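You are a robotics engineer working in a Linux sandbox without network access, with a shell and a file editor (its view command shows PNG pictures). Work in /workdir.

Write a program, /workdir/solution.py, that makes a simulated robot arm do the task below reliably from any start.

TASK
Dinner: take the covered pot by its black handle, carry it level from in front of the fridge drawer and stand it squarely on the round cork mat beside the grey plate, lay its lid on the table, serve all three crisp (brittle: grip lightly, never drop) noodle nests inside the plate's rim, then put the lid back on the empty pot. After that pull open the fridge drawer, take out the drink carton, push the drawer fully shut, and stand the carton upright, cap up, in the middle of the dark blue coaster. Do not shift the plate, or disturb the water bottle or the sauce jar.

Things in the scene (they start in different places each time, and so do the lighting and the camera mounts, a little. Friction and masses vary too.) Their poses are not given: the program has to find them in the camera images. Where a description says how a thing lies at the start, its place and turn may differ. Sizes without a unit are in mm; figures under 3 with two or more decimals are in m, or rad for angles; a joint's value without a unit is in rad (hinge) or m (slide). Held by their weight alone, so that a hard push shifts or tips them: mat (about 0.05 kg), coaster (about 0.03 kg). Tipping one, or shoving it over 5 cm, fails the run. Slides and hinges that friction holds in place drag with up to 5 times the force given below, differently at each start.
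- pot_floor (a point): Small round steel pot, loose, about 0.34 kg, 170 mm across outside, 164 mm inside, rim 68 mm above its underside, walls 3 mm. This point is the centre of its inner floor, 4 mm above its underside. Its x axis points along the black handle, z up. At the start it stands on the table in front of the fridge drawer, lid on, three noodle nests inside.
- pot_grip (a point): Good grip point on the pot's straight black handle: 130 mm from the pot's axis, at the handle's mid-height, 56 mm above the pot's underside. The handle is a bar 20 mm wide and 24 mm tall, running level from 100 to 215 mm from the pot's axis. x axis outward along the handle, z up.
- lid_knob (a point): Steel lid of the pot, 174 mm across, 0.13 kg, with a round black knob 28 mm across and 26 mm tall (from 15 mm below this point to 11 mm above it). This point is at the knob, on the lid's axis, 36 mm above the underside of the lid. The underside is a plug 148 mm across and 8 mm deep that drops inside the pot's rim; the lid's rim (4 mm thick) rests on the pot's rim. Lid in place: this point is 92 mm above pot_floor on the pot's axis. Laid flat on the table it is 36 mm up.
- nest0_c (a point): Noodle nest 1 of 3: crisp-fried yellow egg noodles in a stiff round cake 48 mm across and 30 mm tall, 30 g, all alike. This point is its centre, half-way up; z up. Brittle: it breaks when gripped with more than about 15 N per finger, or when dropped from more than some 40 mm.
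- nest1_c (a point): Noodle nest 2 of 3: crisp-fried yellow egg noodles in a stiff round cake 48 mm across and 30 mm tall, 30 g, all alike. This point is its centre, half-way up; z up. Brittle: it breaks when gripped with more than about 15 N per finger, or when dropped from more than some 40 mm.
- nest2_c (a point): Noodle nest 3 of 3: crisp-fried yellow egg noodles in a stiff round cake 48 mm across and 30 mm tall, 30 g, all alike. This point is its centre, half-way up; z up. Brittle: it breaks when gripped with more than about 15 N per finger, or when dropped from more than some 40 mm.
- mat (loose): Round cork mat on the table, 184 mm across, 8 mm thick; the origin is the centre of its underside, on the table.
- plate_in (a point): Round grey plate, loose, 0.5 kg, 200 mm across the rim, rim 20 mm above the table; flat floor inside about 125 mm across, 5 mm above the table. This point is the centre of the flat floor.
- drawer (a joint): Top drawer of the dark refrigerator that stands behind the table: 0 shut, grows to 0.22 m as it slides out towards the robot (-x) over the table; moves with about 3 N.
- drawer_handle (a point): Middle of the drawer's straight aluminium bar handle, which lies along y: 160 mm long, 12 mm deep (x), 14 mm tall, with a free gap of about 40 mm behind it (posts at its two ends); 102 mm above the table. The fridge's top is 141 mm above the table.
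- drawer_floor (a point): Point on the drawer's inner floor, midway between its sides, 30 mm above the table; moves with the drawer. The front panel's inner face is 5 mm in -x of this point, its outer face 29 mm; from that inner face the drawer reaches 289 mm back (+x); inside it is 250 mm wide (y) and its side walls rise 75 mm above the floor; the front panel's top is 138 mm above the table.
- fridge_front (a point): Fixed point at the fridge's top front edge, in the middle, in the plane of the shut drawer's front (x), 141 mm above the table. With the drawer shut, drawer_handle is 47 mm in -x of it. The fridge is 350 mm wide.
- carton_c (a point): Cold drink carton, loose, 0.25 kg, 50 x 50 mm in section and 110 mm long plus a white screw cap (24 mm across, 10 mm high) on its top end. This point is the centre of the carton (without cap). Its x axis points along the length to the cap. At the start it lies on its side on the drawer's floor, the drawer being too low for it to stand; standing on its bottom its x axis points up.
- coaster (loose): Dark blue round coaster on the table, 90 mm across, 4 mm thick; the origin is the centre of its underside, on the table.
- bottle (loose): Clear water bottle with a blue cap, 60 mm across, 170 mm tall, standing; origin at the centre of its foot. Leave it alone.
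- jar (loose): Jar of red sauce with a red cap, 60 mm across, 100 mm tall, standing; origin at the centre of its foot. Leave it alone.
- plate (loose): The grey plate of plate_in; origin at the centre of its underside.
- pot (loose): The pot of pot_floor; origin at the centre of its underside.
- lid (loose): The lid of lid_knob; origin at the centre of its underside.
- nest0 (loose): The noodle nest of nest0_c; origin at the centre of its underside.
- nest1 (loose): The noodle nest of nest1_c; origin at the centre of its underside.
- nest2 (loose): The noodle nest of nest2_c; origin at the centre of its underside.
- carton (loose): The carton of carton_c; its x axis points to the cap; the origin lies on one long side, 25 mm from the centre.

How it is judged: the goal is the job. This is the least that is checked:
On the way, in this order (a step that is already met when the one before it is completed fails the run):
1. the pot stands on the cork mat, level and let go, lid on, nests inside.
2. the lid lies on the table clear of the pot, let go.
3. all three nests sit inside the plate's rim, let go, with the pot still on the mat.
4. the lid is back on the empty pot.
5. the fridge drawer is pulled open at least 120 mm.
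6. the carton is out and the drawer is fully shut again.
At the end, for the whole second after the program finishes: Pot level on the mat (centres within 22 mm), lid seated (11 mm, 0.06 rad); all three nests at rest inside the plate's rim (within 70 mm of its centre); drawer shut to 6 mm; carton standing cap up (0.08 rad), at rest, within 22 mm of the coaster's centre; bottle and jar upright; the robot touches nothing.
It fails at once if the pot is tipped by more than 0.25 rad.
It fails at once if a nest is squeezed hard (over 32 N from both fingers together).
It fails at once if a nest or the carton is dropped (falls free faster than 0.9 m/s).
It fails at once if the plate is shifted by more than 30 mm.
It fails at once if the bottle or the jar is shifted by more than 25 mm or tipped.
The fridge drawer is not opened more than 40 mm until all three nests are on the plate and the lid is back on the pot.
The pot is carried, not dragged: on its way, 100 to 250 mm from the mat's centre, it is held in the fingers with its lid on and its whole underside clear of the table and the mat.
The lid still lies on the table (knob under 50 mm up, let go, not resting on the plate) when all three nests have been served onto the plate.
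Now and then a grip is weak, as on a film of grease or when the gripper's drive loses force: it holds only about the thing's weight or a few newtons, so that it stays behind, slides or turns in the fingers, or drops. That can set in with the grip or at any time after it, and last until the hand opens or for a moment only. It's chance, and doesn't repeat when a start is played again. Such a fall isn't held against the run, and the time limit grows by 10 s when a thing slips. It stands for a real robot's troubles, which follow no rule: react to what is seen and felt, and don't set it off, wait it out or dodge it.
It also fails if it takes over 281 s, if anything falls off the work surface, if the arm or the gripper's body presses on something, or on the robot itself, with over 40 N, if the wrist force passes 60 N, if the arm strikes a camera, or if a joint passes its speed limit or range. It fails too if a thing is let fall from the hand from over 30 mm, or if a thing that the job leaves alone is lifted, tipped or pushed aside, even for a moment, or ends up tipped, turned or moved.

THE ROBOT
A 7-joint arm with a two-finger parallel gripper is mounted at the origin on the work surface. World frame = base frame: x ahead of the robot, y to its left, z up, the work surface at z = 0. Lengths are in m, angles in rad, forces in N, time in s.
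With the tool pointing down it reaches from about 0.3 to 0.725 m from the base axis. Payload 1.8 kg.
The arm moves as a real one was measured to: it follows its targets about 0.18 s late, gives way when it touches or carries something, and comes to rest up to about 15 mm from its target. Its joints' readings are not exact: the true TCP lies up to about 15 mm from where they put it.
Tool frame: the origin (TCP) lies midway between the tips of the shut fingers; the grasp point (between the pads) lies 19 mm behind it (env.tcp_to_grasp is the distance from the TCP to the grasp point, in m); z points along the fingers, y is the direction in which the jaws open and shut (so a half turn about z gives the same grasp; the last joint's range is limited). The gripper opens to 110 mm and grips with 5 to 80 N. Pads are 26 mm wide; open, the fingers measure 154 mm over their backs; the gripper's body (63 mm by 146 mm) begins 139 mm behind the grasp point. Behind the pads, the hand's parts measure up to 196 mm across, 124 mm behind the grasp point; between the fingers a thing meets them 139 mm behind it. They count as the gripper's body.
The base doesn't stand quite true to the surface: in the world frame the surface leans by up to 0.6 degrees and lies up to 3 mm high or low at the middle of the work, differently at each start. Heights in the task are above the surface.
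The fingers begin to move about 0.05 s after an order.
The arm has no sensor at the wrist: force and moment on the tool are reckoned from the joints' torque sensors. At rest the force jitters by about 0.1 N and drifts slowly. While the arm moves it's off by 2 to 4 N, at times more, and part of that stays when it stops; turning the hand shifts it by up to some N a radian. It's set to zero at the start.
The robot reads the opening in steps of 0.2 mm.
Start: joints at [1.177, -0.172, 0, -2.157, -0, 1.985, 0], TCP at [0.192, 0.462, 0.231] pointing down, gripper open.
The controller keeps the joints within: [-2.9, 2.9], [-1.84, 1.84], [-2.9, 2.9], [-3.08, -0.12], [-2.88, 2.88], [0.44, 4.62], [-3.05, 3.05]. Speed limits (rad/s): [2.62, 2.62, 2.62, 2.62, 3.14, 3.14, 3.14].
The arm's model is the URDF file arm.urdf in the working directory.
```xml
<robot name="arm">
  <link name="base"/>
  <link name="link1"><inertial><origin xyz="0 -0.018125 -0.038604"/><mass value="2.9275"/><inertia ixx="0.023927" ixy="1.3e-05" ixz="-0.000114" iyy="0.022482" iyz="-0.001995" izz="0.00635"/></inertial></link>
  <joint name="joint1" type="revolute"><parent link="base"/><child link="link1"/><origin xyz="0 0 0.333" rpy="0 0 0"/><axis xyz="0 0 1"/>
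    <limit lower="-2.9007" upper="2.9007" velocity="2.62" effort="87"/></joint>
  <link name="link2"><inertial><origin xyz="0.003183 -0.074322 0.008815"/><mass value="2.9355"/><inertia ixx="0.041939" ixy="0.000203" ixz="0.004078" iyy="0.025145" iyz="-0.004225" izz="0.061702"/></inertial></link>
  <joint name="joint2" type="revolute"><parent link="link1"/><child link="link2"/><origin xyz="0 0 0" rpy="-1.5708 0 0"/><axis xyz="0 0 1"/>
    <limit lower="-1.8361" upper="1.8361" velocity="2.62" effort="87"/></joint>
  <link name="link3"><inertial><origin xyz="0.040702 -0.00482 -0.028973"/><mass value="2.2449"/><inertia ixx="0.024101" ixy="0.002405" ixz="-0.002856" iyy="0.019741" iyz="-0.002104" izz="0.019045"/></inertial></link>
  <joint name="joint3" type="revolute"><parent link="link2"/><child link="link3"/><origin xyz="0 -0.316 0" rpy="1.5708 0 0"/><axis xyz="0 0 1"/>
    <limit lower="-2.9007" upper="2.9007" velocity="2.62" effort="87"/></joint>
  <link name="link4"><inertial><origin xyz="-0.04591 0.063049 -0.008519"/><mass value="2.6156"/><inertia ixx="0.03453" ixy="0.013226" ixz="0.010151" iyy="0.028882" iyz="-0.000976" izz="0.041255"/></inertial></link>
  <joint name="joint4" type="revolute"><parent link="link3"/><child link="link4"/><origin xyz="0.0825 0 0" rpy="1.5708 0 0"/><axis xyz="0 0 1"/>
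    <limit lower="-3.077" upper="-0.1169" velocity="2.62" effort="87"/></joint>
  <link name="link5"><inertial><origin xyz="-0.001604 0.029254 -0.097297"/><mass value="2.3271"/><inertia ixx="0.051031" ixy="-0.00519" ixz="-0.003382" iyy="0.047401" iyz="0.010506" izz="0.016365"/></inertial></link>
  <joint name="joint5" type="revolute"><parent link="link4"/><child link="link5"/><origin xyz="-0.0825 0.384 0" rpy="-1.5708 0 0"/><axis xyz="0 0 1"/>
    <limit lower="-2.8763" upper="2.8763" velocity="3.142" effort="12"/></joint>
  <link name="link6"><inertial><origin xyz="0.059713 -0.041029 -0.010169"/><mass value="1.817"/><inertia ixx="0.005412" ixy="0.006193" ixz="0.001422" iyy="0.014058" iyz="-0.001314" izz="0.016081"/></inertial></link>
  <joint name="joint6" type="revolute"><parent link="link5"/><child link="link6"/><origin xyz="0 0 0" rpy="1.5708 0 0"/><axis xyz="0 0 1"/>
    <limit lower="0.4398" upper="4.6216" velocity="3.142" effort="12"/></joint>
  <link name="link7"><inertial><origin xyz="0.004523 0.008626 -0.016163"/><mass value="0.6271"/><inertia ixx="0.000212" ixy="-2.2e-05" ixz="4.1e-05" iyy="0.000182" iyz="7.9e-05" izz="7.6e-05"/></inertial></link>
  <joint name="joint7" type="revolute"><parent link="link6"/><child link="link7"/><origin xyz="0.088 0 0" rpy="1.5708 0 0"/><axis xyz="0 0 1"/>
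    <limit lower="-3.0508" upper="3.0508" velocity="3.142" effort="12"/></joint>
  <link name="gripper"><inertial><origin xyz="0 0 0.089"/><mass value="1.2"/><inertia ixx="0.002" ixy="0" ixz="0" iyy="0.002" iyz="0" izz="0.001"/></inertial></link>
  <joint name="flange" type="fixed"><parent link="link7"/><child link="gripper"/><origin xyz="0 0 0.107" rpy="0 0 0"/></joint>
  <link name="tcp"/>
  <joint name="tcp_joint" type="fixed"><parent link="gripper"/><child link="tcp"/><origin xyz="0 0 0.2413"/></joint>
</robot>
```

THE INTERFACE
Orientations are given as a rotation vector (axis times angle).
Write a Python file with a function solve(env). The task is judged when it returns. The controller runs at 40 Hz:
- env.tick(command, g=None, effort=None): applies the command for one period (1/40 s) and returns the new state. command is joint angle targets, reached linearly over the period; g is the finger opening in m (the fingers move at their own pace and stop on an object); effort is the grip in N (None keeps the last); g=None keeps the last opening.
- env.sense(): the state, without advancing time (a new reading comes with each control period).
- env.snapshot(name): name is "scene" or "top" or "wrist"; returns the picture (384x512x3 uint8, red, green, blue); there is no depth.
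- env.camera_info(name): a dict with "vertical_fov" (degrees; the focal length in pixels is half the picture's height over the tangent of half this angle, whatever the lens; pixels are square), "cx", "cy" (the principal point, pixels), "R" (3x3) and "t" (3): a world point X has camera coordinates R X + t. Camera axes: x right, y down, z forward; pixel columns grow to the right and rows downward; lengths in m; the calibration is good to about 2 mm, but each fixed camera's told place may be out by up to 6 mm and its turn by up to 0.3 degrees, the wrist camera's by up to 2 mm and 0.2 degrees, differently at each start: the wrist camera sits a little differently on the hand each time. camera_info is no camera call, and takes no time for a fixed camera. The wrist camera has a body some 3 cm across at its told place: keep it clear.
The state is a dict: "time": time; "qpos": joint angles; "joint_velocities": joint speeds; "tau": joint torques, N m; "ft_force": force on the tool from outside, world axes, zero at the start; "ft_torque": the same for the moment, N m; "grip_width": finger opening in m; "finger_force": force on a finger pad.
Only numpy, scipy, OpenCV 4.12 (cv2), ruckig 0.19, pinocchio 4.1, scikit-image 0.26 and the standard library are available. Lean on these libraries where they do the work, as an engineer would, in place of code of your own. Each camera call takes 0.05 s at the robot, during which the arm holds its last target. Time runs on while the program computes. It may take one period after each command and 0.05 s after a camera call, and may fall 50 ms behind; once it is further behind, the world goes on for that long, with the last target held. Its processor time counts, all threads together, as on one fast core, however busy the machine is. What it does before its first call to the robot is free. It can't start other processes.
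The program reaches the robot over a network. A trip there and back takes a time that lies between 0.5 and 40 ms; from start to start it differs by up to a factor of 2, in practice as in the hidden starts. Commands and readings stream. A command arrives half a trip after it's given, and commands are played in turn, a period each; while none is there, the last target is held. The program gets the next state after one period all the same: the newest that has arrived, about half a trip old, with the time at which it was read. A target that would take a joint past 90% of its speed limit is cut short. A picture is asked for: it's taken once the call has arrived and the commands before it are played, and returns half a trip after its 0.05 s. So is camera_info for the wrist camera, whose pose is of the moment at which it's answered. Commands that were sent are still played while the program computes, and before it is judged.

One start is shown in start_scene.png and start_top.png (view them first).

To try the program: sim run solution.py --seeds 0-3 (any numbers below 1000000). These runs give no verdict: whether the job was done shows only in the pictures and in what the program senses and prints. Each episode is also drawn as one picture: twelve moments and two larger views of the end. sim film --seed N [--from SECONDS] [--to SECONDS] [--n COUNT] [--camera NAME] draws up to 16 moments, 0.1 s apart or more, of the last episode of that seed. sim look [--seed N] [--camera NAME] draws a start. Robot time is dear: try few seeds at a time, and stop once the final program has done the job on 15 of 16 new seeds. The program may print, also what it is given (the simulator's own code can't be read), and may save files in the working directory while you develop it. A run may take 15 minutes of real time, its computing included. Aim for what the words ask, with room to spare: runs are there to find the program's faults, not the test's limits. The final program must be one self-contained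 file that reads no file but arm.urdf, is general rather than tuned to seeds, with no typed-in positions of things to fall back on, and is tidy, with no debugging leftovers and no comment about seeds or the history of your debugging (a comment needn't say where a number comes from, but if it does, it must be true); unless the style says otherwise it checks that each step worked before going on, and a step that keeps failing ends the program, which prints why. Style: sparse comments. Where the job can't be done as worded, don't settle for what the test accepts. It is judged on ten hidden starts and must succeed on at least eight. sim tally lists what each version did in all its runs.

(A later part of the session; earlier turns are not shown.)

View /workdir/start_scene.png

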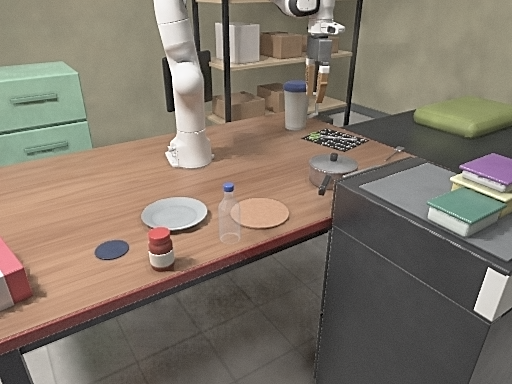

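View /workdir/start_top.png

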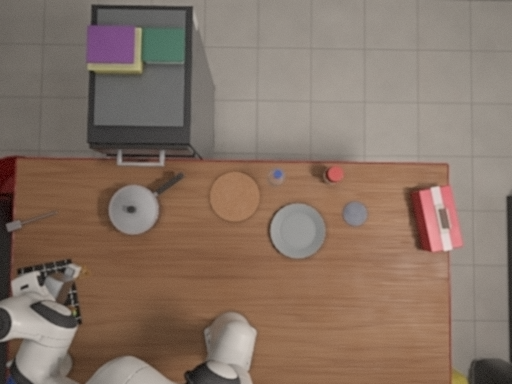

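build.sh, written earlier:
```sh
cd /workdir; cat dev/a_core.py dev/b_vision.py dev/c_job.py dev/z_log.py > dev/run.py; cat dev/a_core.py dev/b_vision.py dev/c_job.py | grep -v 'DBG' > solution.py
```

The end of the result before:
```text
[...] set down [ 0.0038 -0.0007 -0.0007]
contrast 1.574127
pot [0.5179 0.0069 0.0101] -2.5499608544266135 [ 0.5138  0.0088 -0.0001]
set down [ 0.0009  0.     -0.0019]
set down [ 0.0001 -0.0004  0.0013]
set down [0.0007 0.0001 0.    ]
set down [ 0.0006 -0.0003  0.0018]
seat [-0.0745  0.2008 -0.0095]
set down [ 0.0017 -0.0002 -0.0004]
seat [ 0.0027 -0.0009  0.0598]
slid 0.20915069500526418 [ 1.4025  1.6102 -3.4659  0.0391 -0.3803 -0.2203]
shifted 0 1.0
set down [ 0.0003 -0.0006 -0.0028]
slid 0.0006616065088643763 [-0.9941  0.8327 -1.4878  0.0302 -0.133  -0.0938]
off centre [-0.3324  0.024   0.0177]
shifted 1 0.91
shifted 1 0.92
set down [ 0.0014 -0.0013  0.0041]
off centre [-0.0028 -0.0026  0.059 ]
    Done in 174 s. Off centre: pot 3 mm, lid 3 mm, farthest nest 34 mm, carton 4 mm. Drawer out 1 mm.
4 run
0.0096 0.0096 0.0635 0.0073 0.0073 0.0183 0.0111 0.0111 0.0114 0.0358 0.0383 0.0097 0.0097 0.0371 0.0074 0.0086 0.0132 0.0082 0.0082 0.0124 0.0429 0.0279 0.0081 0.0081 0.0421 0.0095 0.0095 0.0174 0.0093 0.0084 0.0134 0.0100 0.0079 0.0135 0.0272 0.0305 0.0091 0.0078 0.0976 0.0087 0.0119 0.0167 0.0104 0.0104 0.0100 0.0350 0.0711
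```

```bash
cd /workdir && sh dev/build.sh; wc -l solution.py; cat -n solution.py | sed -n 1,480p
```

```bash
cd /workdir && cat -n solution.py | sed -n 481,900p
```

```bash
cd /workdir && cat -n solution.py | sed -n '901,$p'; sim tally
```

```text
1355 solution.py
     1	"""Serve the noodles from the pot, then fetch the drink from the fridge drawer.
     2	
     3	Hand poses are [x, y, z, yaw, lean] of the finger tips: yaw is the heading of the camera's side
     4	of the hand, and lean swings the tips towards that side. The top camera finds things roughly;
     5	the wrist camera measures each one from close by, which cancels the joints' reading errors.
     6	"""
     7	from collections import deque
     8	from functools import partial
     9	from itertools import product
    10	
    11	import cv2
    12	import numpy as np
    13	import pinocchio as pin
    14	from ruckig import InputParameter, Ruckig, Trajectory
    15	from scipy.ndimage import gaussian_filter1d
    16	from scipy.optimize import least_squares
    17	
    18	DT = 0.025
    19	TRIES = 5
    20	UP = np.array([0.0, 0.0, 1.0])
    21	OPEN = 0.108
    22	
    23	POT_R, POT_INNER_R, POT_RIM, POT_FLOOR = 0.085, 0.082, 0.068, 0.004
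    24	HANDLE_FROM, HANDLE_TO, HANDLE_Z, HANDLE_W = 0.100, 0.215, 0.056, 0.020
    25	LID_R, LID_RIM, LID_ON_POT = 0.087, 0.012, 0.060
    26	KNOB_R, KNOB_TOP = 0.014, 0.047
    27	NEST_R, NEST_H = 0.024, 0.030
    28	MAT_R, MAT_H = 0.092, 0.008
    29	PLATE_R, PLATE_RIM, PLATE_FLOOR = 0.100, 0.020, 0.005
    30	COASTER_R, COASTER_H = 0.045, 0.004
    31	BOTTLE_H, JAR_H, BOTTLE_R = 0.170, 0.100, 0.030
    32	BAR_Z, BAR_L, BAR_W, BAR_TO_FRONT = 0.102, 0.160, 0.012, 0.047
    33	FRIDGE_H, FRIDGE_W = 0.141, 0.350
    34	DRAWER_TRAVEL, DRAWER_FLOOR, DRAWER_W, DRAWER_WALL, PANEL_T = 0.220, 0.030, 0.250, 0.105, 0.024
    35	CARTON_W, CARTON_L, CAP_R, CAP_H = 0.050, 0.110, 0.012, 0.010
    36	
    37	
    38	class Failed(Exception):
    39	    """The job cannot go on."""
    40	
    41	
    42	class Retry(Exception):
    43	    """This attempt at a step went wrong; look again and repeat it."""
    44	
    45	
    46	def unit(angle):
    47	    return np.stack([np.cos(angle), np.sin(angle), np.zeros_like(angle, float)], -1)
    48	
    49	
    50	def wrap(angle):
    51	    return (angle + np.pi) % (2 * np.pi) - np.pi
    52	
    53	
    54	def bearing(p):
    55	    return np.arctan2(p[..., 1], p[..., 0])
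    56	
    57	
    58	def span(a, b=(0, 0)):
    59	    """Distance seen from above."""
    60	    return np.linalg.norm(np.asarray(a)[..., :2] - np.asarray(b)[..., :2], axis=-1)
    61	
    62	
    63	def pose(p, yaw, lean=0.0):
    64	    return np.r_[p[:3], yaw, lean]
    65	
    66	
    67	def raised(hand, dz):
    68	    return hand + [0, 0, dz, 0, 0]
    69	
    70	
    71	def rotation(hand):
    72	    return pin.rpy.rpyToMatrix(np.pi, -hand[4], hand[3])
    73	
    74	
    75	def near_yaw(yaw, p):
    76	    """The turn of yaw that keeps the last joint nearest its middle at place p."""
    77	    return bearing(p) + wrap(yaw - bearing(p))
    78	
    79	
    80	def straight(a, b, u):
    81	    return a + (b - a) * u[:, None]
    82	
    83	
    84	def swing(a, b, u, bow=0.0):
    85	    """Poses from a to b, passing round the base rather than across it, and bowing in towards it if asked."""
    86	    out, turn = straight(a, b, u), bearing(b) - bearing(a)
    87	    radius = span(a) + (span(b) - span(a)) * u
    88	    radius -= np.clip(radius - 0.32, 0, bow) * min(abs(turn) / 0.4, 1) * np.sin(np.pi * u)
    89	    out[:, :2] = unit(bearing(a) + turn * u)[:, :2] * radius[:, None]
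    90	    return out
    91	
    92	
    93	# ---------------------------------------------------------------- arm
    94	
    95	class Arm:
    96	    """Follows hand poses, making up for the soft controller's lag and the joints' friction."""
    97	
    98	    # Estimated from recorded motions of this arm.
    99	    JOINT_K = np.diag([70, 52, 99, 38, 65, 33, 3.0])
   100	    JOINT_D = np.diag([11.7, 13.7, 15.4, 7.7, 7.9, 4.1, 0.8])
   101	    FLANGE_K = np.diag([460.0] * 3 + [19.0] * 3)
   102	    FLANGE_D = np.diag([34.0] * 3 + [2.5] * 3)
   103	    ROTOR = np.diag([0.36] * 4 + [0.02] * 3)
   104	    FRICTION = np.array([1.4, 1.2, 1.3, 1.9, 1.5, 0.6, 0.43])
   105	    LOW = np.array([-2.9, -1.84, -2.9, -3.08, -2.88, 0.44, -3.05]) + 0.02
   106	    HIGH = np.array([2.9, 1.84, 2.9, -0.12, 2.88, 4.62, 3.05]) - 0.02
   107	
   108	    def __init__(self, env):
   109	        self.env = env
   110	        self.model = pin.buildModelFromUrdf("arm.urdf")
   111	        self.data = self.model.createData()
   112	        self.tcp, self.flange = (self.model.getFrameId(n) for n in ("tcp", "gripper"))
   113	        self.state = env.sense()
   114	        self.refs = deque([np.array(self.state["qpos"])] * 4, 4)
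   115	        self.forces = deque([np.zeros(6)] * 20, 20)
   116	        p, R = self.frame()
   117	        self.hand = pose(p, bearing(R[:, 0]))
   118	        self.trim = np.zeros(7)
   119	        self.trimming = True
   120	        self.opening, self.effort = OPEN, 20.0
   121	        self.held, self.slack, self.faltered = 0.0, 0, False
   122	
   123	    def frame(self, q=None):
   124	        pin.framesForwardKinematics(self.model, self.data, np.array(self.state["qpos"]) if q is None else q)
   125	        placed = self.data.oMf[self.tcp]
   126	        return placed.translation.copy(), placed.rotation.copy()
   127	
   128	    @property
   129	    def tip(self):
   130	        return self.frame()[0]
   131	
   132	    @property
   133	    def width(self):
   134	        return self.state["grip_width"]
   135	
   136	    def wrench(self, count=4):
   137	        return np.mean(list(self.forces)[-count:], 0)
   138	
   139	    def jacobian(self, q, frame):
   140	        return pin.computeFrameJacobian(self.model, self.data, q, frame, pin.LOCAL_WORLD_ALIGNED)
   141	
   142	    def joints(self, hand, q):
   143	        """One tracking step of inverse kinematics; the elbow swings out only to spare the last joint."""
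   144	        drift = np.zeros(7)
   145	        drift[2] = -0.03 * q[2]
   146	        drift[6] = -0.6 * (q[6] - np.clip(q[6], -2.9, 2.9))
   147	        goal = rotation(hand)
   148	        for _ in range(3):
   149	            p, R = self.frame(q)
   150	            J = self.jacobian(q, self.tcp)
   151	            error = np.r_[hand[:3] - p, pin.log3(goal @ R.T)] - J @ drift
   152	            q = q + drift + J.T @ np.linalg.solve(J @ J.T + 1e-5 * np.eye(6), error)
   153	            drift = np.zeros(7)
   154	        return q
   155	
   156	    def step(self, hand=None):
   157	        if hand is not None:
   158	            self.hand = hand
   159	        q = np.clip(self.joints(self.hand, self.refs[-1]), self.LOW, self.HIGH)
   160	        v = (q - self.refs[-1]) / DT
   161	        v /= max(1.0, np.abs(v).max() / 1.9)
   162	        q = self.refs[-1] + v * DT
   163	        a = np.clip((q - 2 * self.refs[-1] + self.refs[-2]) / DT ** 2, -5, 5)
   164	        error = 0.4 * self.refs[0] + 0.6 * self.refs[1] - self.state["qpos"]
   165	        self.refs.append(q)
   166	        if self.trimming:
   167	            self.trim += 2.0 * DT * np.clip(error, -0.015, 0.015) / (1 + (v[:4] @ v[:4]) / 0.3 ** 2)
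   168	            self.trim = np.clip(self.trim, -0.06, 0.06)
   169	        J = self.jacobian(q, self.flange)
   170	        mass = pin.crba(self.model, self.data, q)
   171	        torque = ((np.triu(mass) + np.triu(mass, 1).T + self.ROTOR) @ a
   172	                  + (self.JOINT_D + J.T @ self.FLANGE_D @ J) @ v
   173	                  + 0.8 * self.FRICTION * np.clip((0.3 * v + error) / 0.002, -1, 1))
   174	        command = q + 0.3 * error + self.trim + np.linalg.solve(self.JOINT_K + J.T @ self.FLANGE_K @ J, torque)
   175	        self.state = self.env.tick(np.clip(command, self.LOW, self.HIGH), self.opening, self.effort)
   176	        self.forces.append(np.r_[self.state["ft_force"], self.state["ft_torque"]])
   177	        self.slack = self.slack + 1 if self.state["finger_force"] < self.effort / 2 else 0
   178	        self.faltered |= self.slack > 3
   179	
   180	    def wait(self, seconds):
   181	        for _ in range(round(seconds / DT)):
   182	            self.step()
   183	
   184	    def settle(self, tolerance=0.0015, limit=1.2):
   185	        self.wait(0.1)
   186	        for _ in range(round(limit / DT)):
   187	            before = self.tip
   188	            self.step()
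   189	            if np.linalg.norm(self.tip - self.hand[:3]) < tolerance and np.linalg.norm(self.tip - before) < 0.0002:
   190	                return
   191	
   192	    @staticmethod
   193	    def timing(length, speed, accel):
   194	        limits, profile = InputParameter(1), Trajectory(1)
   195	        limits.target_position = [length]
   196	        limits.max_velocity, limits.max_acceleration, limits.max_jerk = [speed], [accel], [5 * accel]
   197	        Ruckig(1).calculate(limits, profile)
   198	        count = int(profile.duration / DT) + 1
   199	        return np.array([profile.at_time(t)[0][0] for t in np.linspace(0, profile.duration, count + 1)]) / length
   200	
   201	    def move(self, *goals, speed=0.35, accel=0.9, way=straight, stop=None):
   202	        """Pass through the goals with rounded corners. Brakes and returns True if stop() comes true."""
   203	        steps, at = np.zeros((0, 5)), self.hand
   204	        for goal in goals:
   205	            change = goal - at
   206	            length = np.linalg.norm(change * [1, 1, 1, 0.22, 0.35])
   207	            if length < 1e-4:
   208	                continue
   209	            u = self.timing(length, speed, accel)
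   210	            leg = np.diff(way(at, goal, u), axis=0)
   211	            shared = min(10, len(steps) // 2, len(leg) // 2)
   212	            steps = np.vstack([steps, np.zeros((len(leg) - shared, 5))])
   213	            steps[-len(leg):] += leg
   214	            at = goal
   215	        path = self.hand + np.cumsum(steps, 0)
   216	        for i, hand in enumerate(path):
   217	            self.step(hand)
   218	            if stop and stop():
   219	                brake = 2 + int(np.linalg.norm(steps[i, :3]) / DT / (1.5 * DT))
   220	                for share in np.linspace(1, 0, brake + 1)[1:]:
   221	                    self.step(self.hand + share * steps[i])
   222	                return True
   223	        return False
   224	
   225	    def probe(self, goal, force, speed, rest=None):
   226	        """Move straight to the goal, or until something pushes back. Returns whether it did."""
   227	        heading = (goal - self.hand)[:3] / max(np.linalg.norm((goal - self.hand)[:3]), 1e-6)
   228	        rest = self.wrench(12)[:3] if rest is None else rest
   229	
   230	        def blocked():
   231	            return (rest - self.wrench()[:3]) @ heading > force
   232	
   233	        touched = self.move(goal, speed=speed, stop=blocked)
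   234	        for _ in range(0 if touched else 8):
   235	            self.step()
   236	            touched = touched or blocked()
   237	        if touched:
   238	            self.move(self.hand + np.r_[heading * ((self.tip - self.hand[:3]) @ heading), 0, 0])
   239	        return touched
   240	
   241	    def jaws(self, opening, speed):
   242	        start = self.width
   243	        for self.opening in np.linspace(start, opening, int(abs(opening - start) / speed / DT) + 2)[1:]:
   244	            self.step()
   245	
   246	    def grip(self, size, effort, speed=0.06):
   247	        """Close gently on a thing of the given size; returns the width at which the fingers stop."""
   248	        self.effort = min(effort, 15.0)
   249	        self.jaws(size - 0.006, speed)
   250	        self.opening = 0.0
   251	        self.wait(0.1)
   252	        for self.effort in np.linspace(self.effort, effort, 8):
   253	            self.step()
   254	        self.wait(0.1)
   255	        self.held, self.faltered = self.width, False
   256	        return self.held
   257	
   258	    def lost(self):
   259	        return abs(self.width - self.held) > 0.007
   260	
   261	    def release(self, opening, speed=0.06):
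   262	        self.jaws(opening, speed)
   263	        self.wait(0.15)
   264	        self.effort = 20.0
   265	
   266	
   267	# ---------------------------------------------------------------- clearance
   268	
   269	def finger_thickness(height):
   270	    return np.interp(height, [0, 0.02, 0.04, 0.07, 0.143], [0.008, 0.016, 0.022, 0.029, 0.043])
   271	
   272	
   273	def grid(*axes):
   274	    return np.stack(np.meshgrid(*axes, indexing="ij"), -1).reshape(-1, len(axes))
   275	
   276	
   277	def hand_points(opening):
   278	    """Points on the fingers, body, camera and wrist, in the tool frame."""
   279	    x, side, back, height = grid([-0.013, 0, 0.013], [-1, 1], [0, 1], np.linspace(0, 0.143, 14)).T
   280	    fingers = np.c_[x, side * (opening / 2 + back * finger_thickness(height)), -height]
   281	    body = grid([-0.032, 0, 0.032], np.linspace(-0.098, 0.098, 9), [-0.143, -0.18, -0.22])
   282	    camera = grid([0.06, 0.1], [-0.025, 0.025], [-0.2, -0.24])
   283	    wrist = np.vstack([unit(np.linspace(0, 6, 10)) * 0.06 - UP * z for z in (0.26, 0.33)])
   284	    return np.vstack([fingers, body, camera, wrist])
   285	
   286	
   287	def post(centre, radius, top):
   288	    """Distance from an upright cylinder."""
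   289	    return lambda p: np.maximum(span(p, centre) - radius, p[..., 2] - top)
   290	
   291	
   292	def bowl(centre, radius, top):
   293	    """Distance from the wall, for something that has to stay inside it."""
   294	    return lambda p: np.maximum(radius - span(p, centre), p[..., 2] - top)
   295	
   296	
   297	def block(centre, length, breadth, top, yaw=0.0):
   298	    def distance(p):
   299	        along, across = (np.abs((p - centre) @ unit(yaw + turn)) for turn in (0, np.pi / 2))
   300	        return np.maximum(np.maximum(along - length / 2, across - breadth / 2), p[..., 2] - top)
   301	    return distance
   302	
   303	
   304	def placed(points, hands):
   305	    return np.array([points @ rotation(hand).T + hand[:3] for hand in np.atleast_2d(hands)])
   306	
   307	
   308	def distances(points, obstacles):
   309	    return np.min([distance(points) for distance in obstacles], 0)
   310	
   311	
   312	def clearance(points, obstacles):
   313	    return distances(points, obstacles).min()
   314	
   315	
   316	def in_hand(points, hand):
   317	    return (points - hand[:3]) @ rotation(hand)
   318	
   319	
   320	def rim_points(centre, radius, count=24):
   321	    return centre + radius * unit(np.linspace(0, 2 * np.pi, count, endpoint=False))
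   322	
   323	
   324	# ---------------------------------------------------------------- vision
   325	
   326	class View:
   327	    """A picture with its camera. Colour channels: warmth, greenness, log brightness."""
   328	
   329	    def __init__(self, image, lens, R, origin):
   330	        self.image, self.R, self.origin = image, R, origin
   331	        self.focal = image.shape[0] / 2 / np.tan(np.radians(lens["vertical_fov"]) / 2)
   332	        self.middle = np.array([lens["cx"], lens["cy"]])
   333	        r, g, b = cv2.split(cv2.GaussianBlur(image.astype(np.float32), (0, 0), 0.7))
   334	        total = r + g + b + 10
   335	        self.colour = cv2.merge([(r - b) / total, (2 * g - r - b) / total, np.log(total / 384)])
   336	        self.lab = cv2.cvtColor(image.astype(np.float32) / 255, cv2.COLOR_RGB2Lab) * np.float32([0.5, 1, 1])
   337	        self.clear = np.ones(image.shape[:2], np.float32)
   338	
   339	    def hide_hand(self, tip, R, opening):
   340	        for side in (-1, 1):
   341	            x, back, height = grid([-0.015, 0.015], [0, 1], [0, 0.02, 0.04, 0.07, 0.11, 0.143, 0.17]).T
   342	            finger = np.c_[x, side * (opening / 2 - 0.002 + back * (finger_thickness(height) + 0.002)), -height]
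   343	            cv2.fillConvexPoly(self.clear, cv2.convexHull(self.project(finger @ R.T + tip).astype(np.int32)), 0)
   344	        self.clear[-20:] = 0
   345	
   346	    def project(self, points):
   347	        local = (points - self.origin) @ self.R.T
   348	        return local[..., :2] / np.maximum(local[..., 2:], 0.01) * self.focal + self.middle
   349	
   350	    def lift(self, pixels, point, normal=UP):
   351	        """Where the pixels' rays meet the plane through the point."""
   352	        rays = np.concatenate([(pixels - self.middle) / self.focal, np.ones_like(pixels[..., :1])], -1) @ self.R
   353	        return self.origin + rays * ((point - self.origin) @ normal / (rays @ normal))[..., None]
   354	
   355	    def at_height(self, point, z):
   356	        return self.lift(self.project(point), z * UP)
   357	
   358	    def sample(self, layer, points):
   359	        """Values of a picture-sized layer at a 2-D array of world points; zero outside the picture."""
   360	        return cv2.remap(layer, self.project(points).astype(np.float32), None, cv2.INTER_LINEAR)
   361	
   362	
   363	class Plan:
   364	    """A square of a view, redrawn on a plane that is level unless axes are given. Rows run along x."""
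   365	
   366	    def __init__(self, view, centre, half, cell, axes=np.eye(3)):
   367	        offsets = np.arange(-round(half / cell), round(half / cell) + 1) * cell
   368	        self.cell = cell
   369	        self.points = (centre + grid(offsets, offsets, [0.0]) @ axes.T).reshape(len(offsets), -1, 3)
   370	        self.colour = view.sample(view.colour, self.points)
   371	        self.clear = view.sample(view.clear, self.points) > 0.99
   372	        self.warm, self.green, self.light = cv2.split(self.colour)
   373	
   374	    def offsets(self, reach):
   375	        steps = np.arange(-int(reach / self.cell) - 1, int(reach / self.cell) + 2) * self.cell
   376	        return np.meshgrid(steps, steps, indexing="ij")
   377	
   378	    def mean(self, layer, kernel):
   379	        return cv2.filter2D(layer.astype(np.float32), -1, (kernel / kernel.sum()).astype(np.float32))
   380	
   381	    def band(self, layer, inner, outer):
   382	        r = np.hypot(*self.offsets(outer))
   383	        return self.mean(layer, (r >= inner) & (r <= outer))
   384	
   385	    def patch(self, layer, x0, x1, y0, y1):
   386	        """Mean over x0 < x < x1 and y0 < |y| < y1, around every cell."""
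   387	        x, y = self.offsets(max(abs(x0), abs(x1), y1))
   388	        return self.mean(layer, (x >= x0) & (x <= x1) & (np.abs(y) >= y0) & (np.abs(y) <= y1))
   389	
   390	    def spot(self, layer, radius):
   391	        return self.band(layer, 0, 0.85 * radius) - self.band(layer, 1.15 * radius, 1.7 * radius)
   392	
   393	    def ring(self, radius):
   394	        """How well the edges round every cell follow a circle: 1 for a whole one, 0 for none."""
   395	        scaled = cv2.GaussianBlur(self.colour * np.float32([25, 50, 10]), (0, 0), 1.0)
   396	        gx, gy = (cv2.Sobel(scaled, -1, *order) / 8 for order in ((0, 1), (1, 0)))
   397	        xx, yy, xy = ((a * b).sum(-1) for a, b in ((gx, gx), (gy, gy), (gx, gy)))
   398	        weight = cv2.erode(self.clear.astype(np.uint8), np.ones((5, 5))) / (xx + yy + 0.05)
   399	        x, y = self.offsets(radius + 3 * self.cell)
   400	        rim = np.exp(-0.5 * ((np.hypot(x, y) - radius) / self.cell) ** 2)
   401	        twice = 2 * np.arctan2(y, x)
   402	        return sum(cv2.filter2D((edge * weight).astype(np.float32), -1, (rim * wave / rim.sum()).astype(np.float32),
   403	                                borderType=cv2.BORDER_CONSTANT)
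   404	                   for edge, wave in ((xx - yy, np.cos(twice)), (2 * xy, np.sin(twice))))
   405	
   406	    def best(self, score, allowed=True):
   407	        score = np.where(allowed, score, -np.inf)
   408	        index = np.unravel_index(score.argmax(), score.shape)
   409	        return self.points[index].copy(), score[index]
   410	
   411	
   412	def fit_circle(view, centre, radius, windows=(0.008, 0.004, 0.003), normal=UP, free_height=True):
   413	    """Centre of a circular edge of known radius, and the share of its visible part that fits (0.4 by chance)."""
   414	    angles = np.linspace(0, 2 * np.pi, 120, endpoint=False)
   415	    spokes = unit(angles) - np.outer(unit(angles) @ normal, normal)
   416	    spokes /= np.linalg.norm(spokes, axis=1, keepdims=True)
   417	    for window in windows:
   418	        reach = np.arange(-window, window + 1e-6, 0.0004)
   419	        points = centre + spokes[:, None] * (radius + reach)[:, None]
   420	        seen = view.sample(view.clear, points).min(1) > 0.99
   421	        if seen.sum() < 30:
   422	            return centre, 0.0
   423	        slope = np.linalg.norm(gaussian_filter1d(view.sample(view.lab, points), 1.5, axis=1, order=1), axis=-1)
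   424	        pixels = view.project(points[np.arange(len(angles)), slope.argmax(1)][seen])
   425	
   426	        def misfit(c):
   427	            c = c if free_height else np.r_[c[:2], centre[2]]
   428	            return np.linalg.norm(view.lift(pixels, c, normal) - c, axis=1) - radius
   429	
   430	        fit = least_squares(misfit, centre, loss="cauchy", f_scale=window / 5, x_scale=0.01, max_nfev=12)
   431	        centre = fit.x
   432	    return centre, np.mean(np.abs(fit.fun) < window / 3.5)
   433	
   434	
   435	def find_circle(view, guess, radius, reach=0.04):
   436	    """Centre of a level circular edge near the guess, or None."""
   437	    plan = Plan(view, guess, radius + reach + 0.01, 0.0025)
   438	    centre, _ = plan.best(plan.ring(radius), span(plan.points, guess) < reach)
   439	    centre, share = fit_circle(view, centre, radius)
   440	    return centre if share > 0.65 and abs(centre[2] - guess[2]) < 0.03 else None
   441	
   442	
   443	def track_circle(view, centres, radius):
   444	    """The level circular edge whose centre is near one of the candidates, or None."""
   445	    spokes = unit(np.linspace(0, 2 * np.pi, 60, endpoint=False))
   446	    inner, outer = (centres[:, None] + spokes * (radius + step) for step in (-0.002, 0.002))
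   447	    step = np.abs(view.sample(view.colour, outer) - view.sample(view.colour, inner)) @ [10, 0, 1]
   448	    seen = view.sample(view.clear, inner) * view.sample(view.clear, outer) > 0.99
   449	    score = (np.minimum(step, 1) * seen).sum(1) / (seen.sum(1) + 5)
   450	    centre, share = fit_circle(view, centres[score.argmax()], radius, (0.003, 0.002))
   451	    return centre if share > 0.6 and score.max() > 0.5 else None
   452	
   453	
   454	def lid_score(plan):
   455	    """A circle of the lid's size with a dark knob near its middle."""
   456	    knob = cv2.erode(plan.band(plan.light, 0, 0.008), np.ones((7, 7)))
   457	    return plan.ring(LID_R) + np.clip(plan.band(plan.light, 0.03, 0.06) - knob, 0, 0.5)
   458	
   459	
   460	def find_lid(view, near, reach, way, postures):
   461	    """Underside's centre and tilt of the lid, for the posture (rim height, tilt towards `way`) that fits best."""
   462	    found, best = None, 0.65
   463	    for height, tilt in postures:
   464	        axes = pin.rpy.rpyToMatrix(0, tilt, way)
   465	        plan = Plan(view, np.r_[near[:2], height], LID_R + reach + 0.01, 0.003, axes)
   466	        centre, _ = plan.best(lid_score(plan), span(plan.points, near) < reach)
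   467	        centre, share = fit_circle(view, centre, LID_R, normal=axes[:, 2])
   468	        underside = centre - LID_RIM * axes[:, 2]
   469	        knob, top = (np.median(view.sample(view.colour, np.array([rim_points(middle, r) for r in radii]))[..., 2])
   470	                     for middle, radii in ((underside + KNOB_TOP * axes[:, 2], (0.004, 0.008)), (centre, (0.035, 0.05))))
   471	        if share > best and top - knob > 0.27:
   472	            found, best = (underside, tilt), share
   473	        if best > 0.93:
   474	            break
   475	    return found
   476	
   477	
   478	def handle_heading(view, pot, around=0.0, spread=np.pi):
   479	    """Direction of the black handle from a pot whose underside's centre is given, and its contrast."""
   480	    angles = around + np.linspace(-spread, spread, 240)
```

```text
   481	    along = pot + HANDLE_Z * UP + unit(angles)[:, None] * np.linspace(0.106, 0.195, 30)[:, None]
   482	    blackness = -view.colour[..., 0] / 0.1 - view.colour[..., 2] / 0.6
   483	
   484	    def strip(offsets):
   485	        points = [along + unit(angles + np.pi / 2)[:, None] * offset for offset in offsets]
   486	        return (np.mean([view.sample(blackness, p) for p in points], 0),
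   487	                np.min([view.sample(view.clear, p) for p in points], 0))
   488	
   489	    (middle, a), (left, b), (right, c) = (strip(np.linspace(*ends, 7)) for ends in
   490	                                          ((-0.01, 0.01), (0.011, 0.02), (-0.02, -0.011)))
   491	    weight = a * b * c
   492	    ridge = np.clip(middle - (left + right) / 2 - np.abs(left - right) / 4, -1, 3)
   493	    score = gaussian_filter1d((ridge * weight).sum(1) / (weight.sum(1) + 3), 2)
   494	    return wrap(angles[score.argmax()]), score.max()
   495	
   496	
   497	def bar_score(plan):
   498	    """How much every cell looks like the middle of the drawer's grey bar, seen against the table."""
   499	    warm = np.clip(plan.warm, 0.03, 0.16)
   500	    bar = plan.patch(warm, -0.005, 0.005, 0, 0.078)
   501	    front = plan.patch(warm, -0.02, -0.009, 0, 0.078)
   502	    ends = plan.patch(warm, -0.005, 0.012, 0.085, 0.105)
   503	    posts = plan.patch(warm, 0.006, 0.02, 0.068, 0.08)
   504	    return np.minimum(front, ends) - bar + 0.5 * (ends - posts)
   505	
   506	
   507	def find_bar(view, guess, reach=0.04):
   508	    """The point on the table under the middle of the drawer's bar."""
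   509	    plan = Plan(view, guess + BAR_Z * UP, 0.11 + reach, 0.0015)
   510	    place, value = plan.best(bar_score(plan), span(plan.points, guess) < reach)
   511	    if value < 0.03:
   512	        raise Retry("the drawer's handle is not to be seen")
   513	    return place - BAR_Z * UP
   514	
   515	
   516	def find_nests(view, around, reach):
   517	    """Undersides' centres of the nests that lie within reach of a point on the surface they rest on."""
   518	    plan = Plan(view, around + NEST_H / 2 * UP, reach + 0.04, max(0.0015, reach / 120))
   519	    yellow = np.clip((plan.green - 0.04) / 0.02, 0, 1) * plan.clear * (plan.warm > 0.05)
   520	    nests = []
   521	    while len(nests) < 3:
   522	        centre, filled = plan.best(plan.band(yellow, 0, NEST_R), span(plan.points, around) < reach)
   523	        if filled < 0.55:
   524	            break
   525	        for _ in range(4):
   526	            weight = yellow * (span(plan.points, centre) < NEST_R + 0.005)
   527	            centre = np.tensordot(weight, plan.points, 2) / weight.sum()
   528	        yellow = yellow * (span(plan.points, centre) > NEST_R + 0.004)
   529	        nests.append(centre - NEST_H / 2 * UP)
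   530	    return nests
   531	
   532	
   533	CARTON_CORNERS = grid([-0.5, 0.5], [-0.5, 0.5], [-0.5, 0.5]) * [CARTON_L, CARTON_W, CARTON_W]
   534	
   535	
   536	def carton_pattern(view):
   537	    return np.clip(view.colour[..., 1], 0, 0.06)
   538	
   539	
   540	def carton_outline(view, near, reach):
   541	    """Convex outline, in pixels, of the carton's teal parts (both its ends are teal), or None."""
   542	    warm, green, _ = cv2.split(view.colour)
   543	    teal = (green - 0.6 * np.maximum(warm, 0) > 0.065) & (warm < 0.08) & (view.clear > 0)
   544	    teal = cv2.morphologyEx(teal.astype(np.uint8), cv2.MORPH_OPEN, np.ones((3, 3)))
   545	    count, labels, stats, middles = cv2.connectedComponentsWithStats(teal)
   546	    places, areas = view.lift(middles[1:], near), stats[1:, cv2.CC_STAT_AREA]
   547	    areas = areas * ((span(places, near) < reach) & (span(places) < 0.8))
   548	    pixel = np.linalg.norm(view.origin - near) / view.focal
   549	    if count < 2 or areas.max() * pixel ** 2 < 0.02 ** 2:
   550	        return None
   551	    parts = np.flatnonzero((span(places, places[areas.argmax()]) < CARTON_L) & (areas > areas.max() / 40)) + 1
   552	    return cv2.convexHull(cv2.findNonZero(np.isin(labels, parts).astype(np.uint8)))[:, 0].astype(float)
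   553	
   554	
   555	def fit_carton(view, outline, floor, pitch, yaw):
   556	    """Misfit in m, centre and axes of the carton that rests on the floor at this pitch and fills the outline."""
   557	    ways = unit(np.linspace(0, 2 * np.pi, 36, endpoint=False))[:, :2].T
   558	    seen = (outline @ ways).max(0) + 1
   559	    start = view.lift((outline.min(0) + outline.max(0)) / 2, floor + (CARTON_L if pitch else CARTON_W) / 2 * UP)
   560	
   561	    def frame(x):
   562	        return np.r_[x[:2], start[2]], pin.rpy.rpyToMatrix(0, pitch, x[2])
   563	
   564	    def misfit(x):
   565	        centre, R = frame(x)
   566	        return (view.project(centre + CARTON_CORNERS @ R.T) @ ways).max(0) - seen
   567	
   568	    fit = least_squares(misfit, np.r_[start[:2], yaw], loss="soft_l1", x_scale=[0.01, 0.01, 0.3], max_nfev=25)
   569	    return (np.sqrt(np.mean(fit.fun ** 2)) * np.linalg.norm(view.origin - start) / view.focal, *frame(fit.x))
   570	
   571	
   572	def find_carton(view, floor, reach):
   573	    """Centre and axes (x towards the cap) of the carton, lying or standing near a point on its floor, or None."""
   574	    outline = carton_outline(view, floor + CARTON_W / 2 * UP, reach)
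   575	    if outline is None:
   576	        return None
   577	    starts = [(0, yaw) for yaw in (0, 0.8, 1.6, 2.4)] + [(-np.pi / 2, yaw) for yaw in (0, 0.8)]
   578	    fits = [fit_carton(view, outline, floor, pitch, yaw) for pitch, yaw in starts]
   579	    misfit, centre, R = min(fits, key=lambda fit: fit[0])
   580	    if misfit > 0.007:
   581	        return None
   582	    # The orange band lies near the bottom end.
   583	    face = grid(np.linspace(0.012, 0.04, 8), np.linspace(-0.015, 0.015, 5), [CARTON_W / 2])[None]
   584	    ahead, behind = (view.sample(view.colour, centre + (face * [end, 1, 1]) @ R.T)[..., 0].mean() for end in (1, -1))
   585	    if R[2, 0] < 0.5 and ahead > behind:
   586	        R = R * [-1, -1, 1]
   587	    return centre, R
   588	
   589	
   590	def survey(view):
   591	    """Rough places of everything, at table height, from the top camera."""
   592	    def search(name, height, score, least):
   593	        plan = Plan(view, np.array([0.4, 0, height]), 0.72, 0.004)
   594	        allowed = plan.clear & (plan.points[..., 0] > 0.2) & (np.abs(span(plan.points) - 0.56) < 0.26)
   595	        for other in found.values():
   596	            allowed &= span(plan.points, other) > 0.055
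   597	        place, value = plan.best(score(plan), allowed)
   598	        if value < least:
   599	            raise Failed(f"the {name} is not to be seen")
   600	        found[name] = place * [1, 1, 0]
   601	
   602	    def grey(plan, radius):
   603	        return -np.clip(plan.spot(plan.warm, radius), -0.1, 0) / 0.1
   604	
   605	    found = {}
   606	    search("pot", LID_ON_POT + LID_RIM, lambda p: lid_score(p) + grey(p, LID_R), 1.3)
   607	    search("plate", PLATE_RIM, lambda p: p.ring(PLATE_R) + grey(p, PLATE_R), 1.1)
   608	    search("mat", MAT_H, lambda p: p.ring(MAT_R) * (p.band(p.warm, 0, 0.08) > 0.1), 0.2)
   609	    search("coaster", COASTER_H, lambda p: p.ring(COASTER_R) - p.spot(p.warm, COASTER_R) / 0.2, 0.9)
   610	    search("bottle", BOTTLE_H, lambda p: -p.spot(p.warm, 0.014) - p.band(p.warm, 0, 0.012), 0.1)
   611	    search("jar", JAR_H, lambda p: p.ring(BOTTLE_R) * 0.1 - p.spot(p.green, BOTTLE_R), 0.1)
   612	    search("bar", BAR_Z, bar_score, 0.04)
   613	    return found
   614	
   615	
   616	# ---------------------------------------------------------------- the job
   617	
   618	POT_GRIP = 0.120
   619	POT_CARRY = 0.033
   620	KNOB_TIP = 0.023
   621	NEST_TIP, NEST_OPENING, NEST_EFFORT = 0.008, 0.062, 8.0
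   622	BAR_TIP = 0.014
   623	CARTON_LEAN = np.pi / 4
   624	NO_LOAD = np.zeros((0, 3))
   625	
   626	
   627	def about_pot(a, b, u):
   628	    """Hand poses that take the held pot's centre along a straight line."""
   629	    out = straight(a, b, u)
   630	    out[:, :3] += POT_GRIP * (straight(unit(a[3]), unit(b[3]), u) - unit(out[:, 3]))
   631	    return out
   632	
   633	
   634	class Dinner:
   635	    """Places are the centres of the things' undersides, as the wrist camera last saw them."""
   636	
   637	    def __init__(self, env):
   638	        self.env = env
   639	        self.arm = Arm(env)
   640	        self.lens = env.camera_info("wrist")
   641	        tip, R = self.arm.frame()
   642	        self.mount_R = np.array(self.lens["R"]) @ R
   643	        self.mount_at = R.T @ (-np.array(self.lens["R"]).T @ self.lens["t"] - tip)
   644	        top = self.top_view()
   645	        rough = survey(top)
   646	        self.pot, self.plate, self.mat, self.coaster, self.bottle, self.jar, self.bar = (
   647	            rough[name] for name in ("pot", "plate", "mat", "coaster", "bottle", "jar", "bar"))
   648	        self.heading, _ = handle_heading(top, self.pot)
   649	        self.table = Plan(top, np.array([0.3, 0, 0]), 0.8, 0.005)
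   650	        self.room_map = self.map_room(top)
   651	        self.top_shift = np.zeros(3)
   652	        self.drawer_out = 0.0
   653	        self.lid, self.lid_tilt, self.lid_spot = self.pot + LID_ON_POT * UP, 0.0, None
   654	        self.lid_yaw = 0.0
   655	        self.on_plate, self.served, self.touched = [], [], []
   656	        self.bar_now = self.carton = self.carton_near = self.carton_spot = self.gripped = self.pattern = None
   657	        self.pot_moved = self.lid_moved = self.drawer_moved = self.plate_seen = self.coaster_seen = False
   658	
   659	    # ---- looking
   660	
   661	    def top_view(self):
   662	        lens = self.env.camera_info("top")
   663	        R = np.array(lens["R"])
   664	        return View(self.env.snapshot("top"), lens, R, -R.T @ lens["t"])
   665	
   666	    def look(self):
   667	        self.arm.settle()
   668	        image = self.env.snapshot("wrist")
   669	        tip, R = self.arm.frame(np.array(self.env.sense()["qpos"]))
   670	        view = View(image, self.lens, self.mount_R @ R.T, tip + R @ self.mount_at)
   671	        view.hide_hand(tip, R, self.arm.width)
   672	        return view
   673	
   674	    def look_at(self, place, height, yaw=None, back=0.045):
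   675	        """Picture with the place clear of the fingers, their tips the given height above it."""
   676	        if yaw is None:
   677	            yaw = bearing(place) + np.clip(self.arm.hand[3] - bearing(place), -1.2, 1.2)
   678	        hand = pose(place - back * unit(yaw) + height * UP, yaw)
   679	        hand[:2] *= np.clip(span(hand), 0.32, 0.72 - 0.5 * max(height - 0.22, 0)) / span(hand)
   680	        self.travel(hand)
   681	        self.arm.opening = OPEN
   682	        self.arm.wait(0.15)
   683	        return self.look()
   684	
   685	    def locate(self, name, view, place, radius, height, reach=0.04):
   686	        centre = find_circle(view, place + height * UP, radius, reach)
   687	        if centre is None:
   688	            raise Retry(f"the {name} is not where it should be")
   689	        return centre - height * UP
   690	
   691	    # ---- getting about
   692	
   693	    def map_room(self, top):
   694	        """Distance from every table cell to the nearest one that is not bare wood, the pot apart."""
   695	        table = self.table
   696	        bare = table.clear & (table.warm > 0.07) & (table.green > -0.14)
   697	        for z in (0, POT_RIM):
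   698	            bare |= distances(top.at_height(table.points, z), self.pot_shape(self.pot, self.heading)) < 0.02
   699	        bare = cv2.morphologyEx(bare.astype(np.uint8), cv2.MORPH_CLOSE, np.ones((2, 2)))
   700	        return cv2.distanceTransform(bare, cv2.DIST_L2, 5) * table.cell
   701	
   702	    def room(self, points):
   703	        cells = np.round((points - self.top_shift - self.table.points[0, 0]) / self.table.cell).astype(int)
   704	        cells = np.clip(cells, 0, len(self.room_map) - 1)
   705	        return self.room_map[cells[..., 0], cells[..., 1]]
   706	
   707	    @staticmethod
   708	    def pot_shape(pot, heading):
   709	        return [post(pot, LID_R, pot[2] + LID_ON_POT + LID_RIM + 0.008),
   710	                block(pot + 0.15 * unit(heading), 0.135, HANDLE_W, pot[2] + POT_RIM, heading)]
   711	
   712	    def fridge_shape(self, out):
   713	        """The fridge with its drawer, as a hollow box, pulled out this far."""
   714	        x, y, _ = np.eye(3)
   715	        bar, base = self.bar - out * x, self.bar[2]
   716	        shape = [block(self.bar + (BAR_TO_FRONT + 0.25) * x, 0.5, FRIDGE_W, base + FRIDGE_H),
   717	                 block(bar + 0.02 * x, 0.052, BAR_L, base + BAR_Z + 0.007),
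   718	                 block(bar + (BAR_TO_FRONT + PANEL_T / 2) * x, PANEL_T, FRIDGE_W, base + FRIDGE_H)]
   719	        return shape + [block(bar + 0.22 * x + side * (DRAWER_W / 2 + 0.005) * y, 0.3, 0.01, base + DRAWER_WALL)
   720	                        for side in (-1, 1)]
   721	
   722	    def fixtures(self):
   723	        return [post(self.bottle, BOTTLE_R, BOTTLE_H + 0.005), post(self.jar, BOTTLE_R, JAR_H + 0.005),
   724	                post(np.zeros(3), 0.13, 0.5)] + self.fridge_shape(self.drawer_out)
   725	
   726	    def obstacles(self):
   727	        things = self.fixtures() + self.pot_shape(self.pot, self.heading)
   728	        things.append(post(self.plate, PLATE_R, self.plate[2] + PLATE_FLOOR + NEST_H))
   729	        if self.lid is not None:
   730	            things += [post(self.lid, LID_R, self.lid[2] + 0.02), post(self.lid, KNOB_R, self.lid[2] + KNOB_TOP)]
   731	        if self.carton is not None:
   732	            centre, R = self.carton
   733	            things.append(post(centre, 0.036, centre[2] + 0.065) if R[2, 0] > 0.5 else
   734	                          block(centre, CARTON_L, CARTON_W, centre[2] + CARTON_W / 2, bearing(R[:, 0])))
   735	        return things
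   736	
   737	    def travel(self, goal, load=NO_LOAD, speed=0.4, stop=None):
   738	        """Go to the goal, no higher than it takes to keep hand and load clear on the way."""
   739	        arm, obstacles = self.arm, self.obstacles()
   740	        points = np.vstack([hand_points(max(arm.opening, arm.width)), load])
   741	        for rise, bow in product(np.arange(0, 0.3, 0.02), (0, 0.06, 0.12)):
   742	            ends = np.array([arm.hand, goal])
   743	            ends[:, 2] = np.maximum(ends[:, 2], ends[:, 2].min() + rise)
   744	            if clearance(placed(points, swing(*ends, np.linspace(0, 1, 20), bow)), obstacles) > 0.02:
   745	                break
   746	        return arm.move(*ends, goal, speed=speed, way=partial(swing, bow=bow), stop=stop)
   747	
   748	    def free_spot(self, radius, nearest, reach, beyond=0.0):
   749	        """The place closest to `nearest` with this much bare table round it, and room for the hand beyond it."""
   750	        spots = grid(np.arange(0.05, 0.65, 0.015), np.arange(-0.6, 0.6, 0.015), [0.0])
   751	        spots = spots[(span(spots) > reach[0]) & (span(spots) < reach[1])]
   752	        others = self.obstacles() + [post(self.mat, MAT_R, 1), post(self.coaster, COASTER_R, 1)]
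   753	        room = np.min([self.room(spots), distances(spots, others),
   754	                       2 * self.room(spots + beyond * unit(bearing(spots)))], 0)
   755	        short = np.maximum(radius - room, 0)
   756	        best = np.argmin(span(spots, nearest) + 50 * short)
   757	        if short[best] > 0.03:
   758	            raise Failed("there is no free place on the table")
   759	        return spots[best] + self.table_height(spots[best]) * UP
   760	
   761	    def table_height(self, place):
   762	        known = np.array([self.bar, self.mat, self.plate] + self.touched)
   763	        return np.average(known[:, 2], weights=1 / (span(known, place) + 0.02) ** 2)
   764	
   765	    # ---- picking and placing
   766	
   767	    def achieve(self, name, done, act, tries=TRIES):
   768	        """Look, and act on what is seen, until the step is seen to be done."""
   769	        reason = "it is still not done"
   770	        for left in range(tries, -1, -1):
   771	            try:
   772	                if done():
   773	                    return
   774	                if left:
   775	                    act()
   776	            except Retry as trouble:
   777	                reason = str(trouble)
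   778	                print(f"{self.arm.state['time']:.0f} s, {name}: {reason}")
   779	        raise Failed(f"could not {name}: {reason}")
   780	
   781	    def roomiest(self, hands, costs, opening, obstacles, enough):
   782	        """Of the hand poses, the cheapest one that can be reached from above with enough room."""
   783	        points = hand_points(opening)
   784	        points = np.vstack([placed(points, hands).transpose(1, 0, 2) + z * UP for z in (0, 0.025, 0.05)])
   785	        gaps = distances(points, obstacles).min(0)
   786	        wrists = span(placed(np.array([-0.35 * UP]), hands)[:, 0])
   787	        cramped = np.maximum(enough - gaps, 0) + 0.2 * np.maximum(np.abs(wrists - 0.53) - 0.19, 0)
   788	        best = np.argmin(np.array(costs) + 100 * cramped)
   789	        return hands[best]
   790	
   791	    def pick(self, name, grip, opening, size, effort, above=0.045, speed=0.06):
   792	        arm = self.arm
   793	        arm.opening = opening
   794	        self.travel(raised(grip, above))
   795	        self.close_on(name, grip, opening, size, effort, speed)
   796	
   797	    def close_on(self, name, grip, opening, size, effort, speed, least=None):
   798	        arm = self.arm
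   799	        arm.settle(0.002)
   800	        if arm.probe(grip, 7, speed) and arm.tip[2] > grip[2] + 0.004:
   801	            self.give_up(opening, f"the fingers met something above the {name}")
   802	        arm.settle()
   803	        if not (least or size) - 0.009 < arm.grip(size, effort) < size + 0.006:
   804	            self.give_up(opening, f"the {name} is not between the fingers")
   805	
   806	    def set_down(self, hand, force, beyond=0.006):
   807	        """Lower until the load touches; an early touch is tried once more, as it may be sensor noise."""
   808	        arm, rest = self.arm, self.arm.wrench(12)[:3]
   809	        for _ in range(2):
   810	            if not arm.probe(raised(hand, -beyond), force, 0.022, rest) or arm.tip[2] < hand[2] + 0.004:
   811	                break
   812	
   813	    def let_go(self, opening, rise=0.09):
   814	        self.arm.release(opening)
   815	        self.arm.settle(0.002, 0.4)
   816	        self.arm.move(raised(self.arm.hand, rise), accel=0.7)
   817	
   818	    def give_up(self, opening, reason):
   819	        self.let_go(opening)
   820	        raise Retry(reason)
   821	
   822	    # ---- the pot
   823	
   824	    def take_bearings(self):
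   825	        """Measure the mat and the drawer's bar, and with them the top camera's error."""
   826	        view = self.look_at(np.array([self.bar[0] - 0.08, (self.bar[1] + self.mat[1]) / 2, 0]), 0.3, 0.0)
   827	        mat = self.locate("mat", view, self.mat, MAT_R, MAT_H, 0.05)
   828	        shift, self.mat = mat - self.mat, mat
   829	        for place in (self.top_shift, self.pot, self.lid, self.plate, self.coaster, self.bottle, self.jar, self.bar):
   830	            place += shift
   831	        self.bar = find_bar(view, self.bar)
   832	        return True
   833	
   834	    def pot_on_mat(self):
   835	        arm = self.arm
   836	        yaw = near_yaw(self.heading + np.pi, self.pot + POT_GRIP * unit(self.heading))
   837	        view = self.look_at(self.pot, 0.19, yaw, back=0.06)
   838	        self.pot = self.locate("pot", view, self.pot, LID_R, LID_ON_POT + LID_RIM, 0.06)
   839	        self.lid = self.pot + LID_ON_POT * UP
   840	        self.heading, contrast = handle_heading(view, self.pot, self.heading, 0.4)
   841	        if contrast < 0.6:
   842	            self.heading, _ = handle_heading(view, self.pot)
   843	            raise Retry("the handle is not where it should be")
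   844	        if not self.pot_moved:
   845	            self.bar[2] = self.pot[2]
   846	        elif 0.05 < span(self.pot, self.mat) < 0.25:
   847	            mat, share = fit_circle(self.look_at(self.mat, 0.2, arm.hand[3]), self.mat + MAT_H * UP, MAT_R,
   848	                                    (0.03, 0.012, 0.005, 0.003), free_height=False)
   849	            if share > 0.6:
   850	                self.mat = mat - MAT_H * UP
   851	        if span(self.pot, self.mat) > 0.011:
   852	            return False
   853	        self.mat[2] = self.pot[2] - MAT_H
   854	        return True
   855	
   856	    def pot_route(self):
   857	        """Hand poses that take the pot to the mat with the most room and leave its handle out of the way."""
   858	        start = self.arm.hand.copy()
   859	        start[2] += POT_CARRY - max(self.pot[2] - self.bar[2] - 0.002, 0)
   860	        outline = [rim_points(self.pot + z * UP, LID_R, 20) for z in (-0.015, 0.075)]
   861	        handle = self.pot + POT_RIM * UP + np.outer(np.linspace(0.1, HANDLE_TO + 0.01, 6), unit(self.heading))
   862	        points = np.vstack([in_hand(np.vstack(outline + [handle]), self.arm.hand), hand_points(HANDLE_W)[::5]])
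   863	        start[0] -= np.clip(0.02 - clearance(placed(points, start), self.fridge_shape(0)), 0, 0.03)
   864	        obstacles = self.fixtures() + [post(self.plate, PLATE_R - 0.03, PLATE_RIM)]
   865	        later = self.fridge_shape(DRAWER_TRAVEL) + [post(self.plate, PLATE_R + 0.02, 1), post(self.bottle, 0.06, 1)]
   866	
   867	        def holding(centre, yaw):
   868	            return pose(centre * [1, 1, 0] - POT_GRIP * unit(yaw) + start[2] * UP, yaw)
   869	
   870	        def cost(route):
   871	            hands = np.vstack([about_pot(a, b, np.linspace(0.1, 1, 7)) for a, b in zip([start] + route, route)])
   872	            gaps = distances(placed(points, hands), obstacles).min(1)
   873	            gaps = np.minimum(gaps, self.room(hands[:, :3] + POT_GRIP * unit(hands[:, 3])) - 0.02)
   874	            reach = np.maximum(np.abs(span(hands) - 0.52) - 0.18, 0)
   875	            twist = np.maximum(np.abs(hands[:, 3] - bearing(hands)) - 2.8, 0)
   876	            length = np.linalg.norm(np.diff(np.vstack([start, hands]), axis=0) * [1, 1, 1, 0.1, 0], axis=1).sum()
   877	            return 1000 * np.sum(np.maximum(0.04 - gaps, 0) ** 2 + reach ** 2) + 10 * twist.sum() + length
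   878	
   879	        def end_cost(end):
   880	            tip = self.mat + np.outer(np.linspace(0.12, HANDLE_TO, 5), -unit(end[3]))
   881	            return (1000 * max(0.04 - clearance(tip, later), 0) ** 2 + 20 * max(0.34 - span(end), 0)
   882	                    + 0.03 * abs(end[3] - start[3]) + 0.03 * abs(end[3]))
   883	
   884	        ends = sorted((holding(self.mat, yaw) for yaw in np.linspace(-1.6, 1.6, 17)), key=end_cost)[:4]
   885	        vias = [self.pot + (self.mat - self.pot) * share - [back, 0, 0]
   886	                for share, back in product((0, 0.25, 0.5), (0, 0.04, 0.09))]
   887	        routes = [[holding(via, start[3] + (end[3] - start[3]) * share), end]
   888	                  for end, via, share in product(ends, vias, (0, 0.3, 0.7))]
   889	        via, end = min(routes, key=lambda route: cost(route) + end_cost(route[-1]))
   890	        # Short legs near the mat: a pot that had slipped unnoticed would shove it.
   891	        left = span(via[:3] + POT_GRIP * unit(via[3]), self.mat)
   892	        stops = [1 - gap / left for gap in (0.175, 0.115, 0.055, 0) if gap < left - 0.015 or not gap]
   893	        return [start, via, *about_pot(via, end, np.array(stops))]
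   894	
   895	    def held_lid(self, expected):
   896	        """Centre of the lid's rim in the tool frame, or None if it is not near where it is expected."""
   897	        view = self.look()
   898	        tip, R = self.arm.frame()
   899	        near = np.linspace(-0.006, 0.006, 7)
   900	        centre = track_circle(view, tip + (expected + grid(near, near, np.arange(-0.006, 0.028, 0.003))) @ R.T, LID_R)
```

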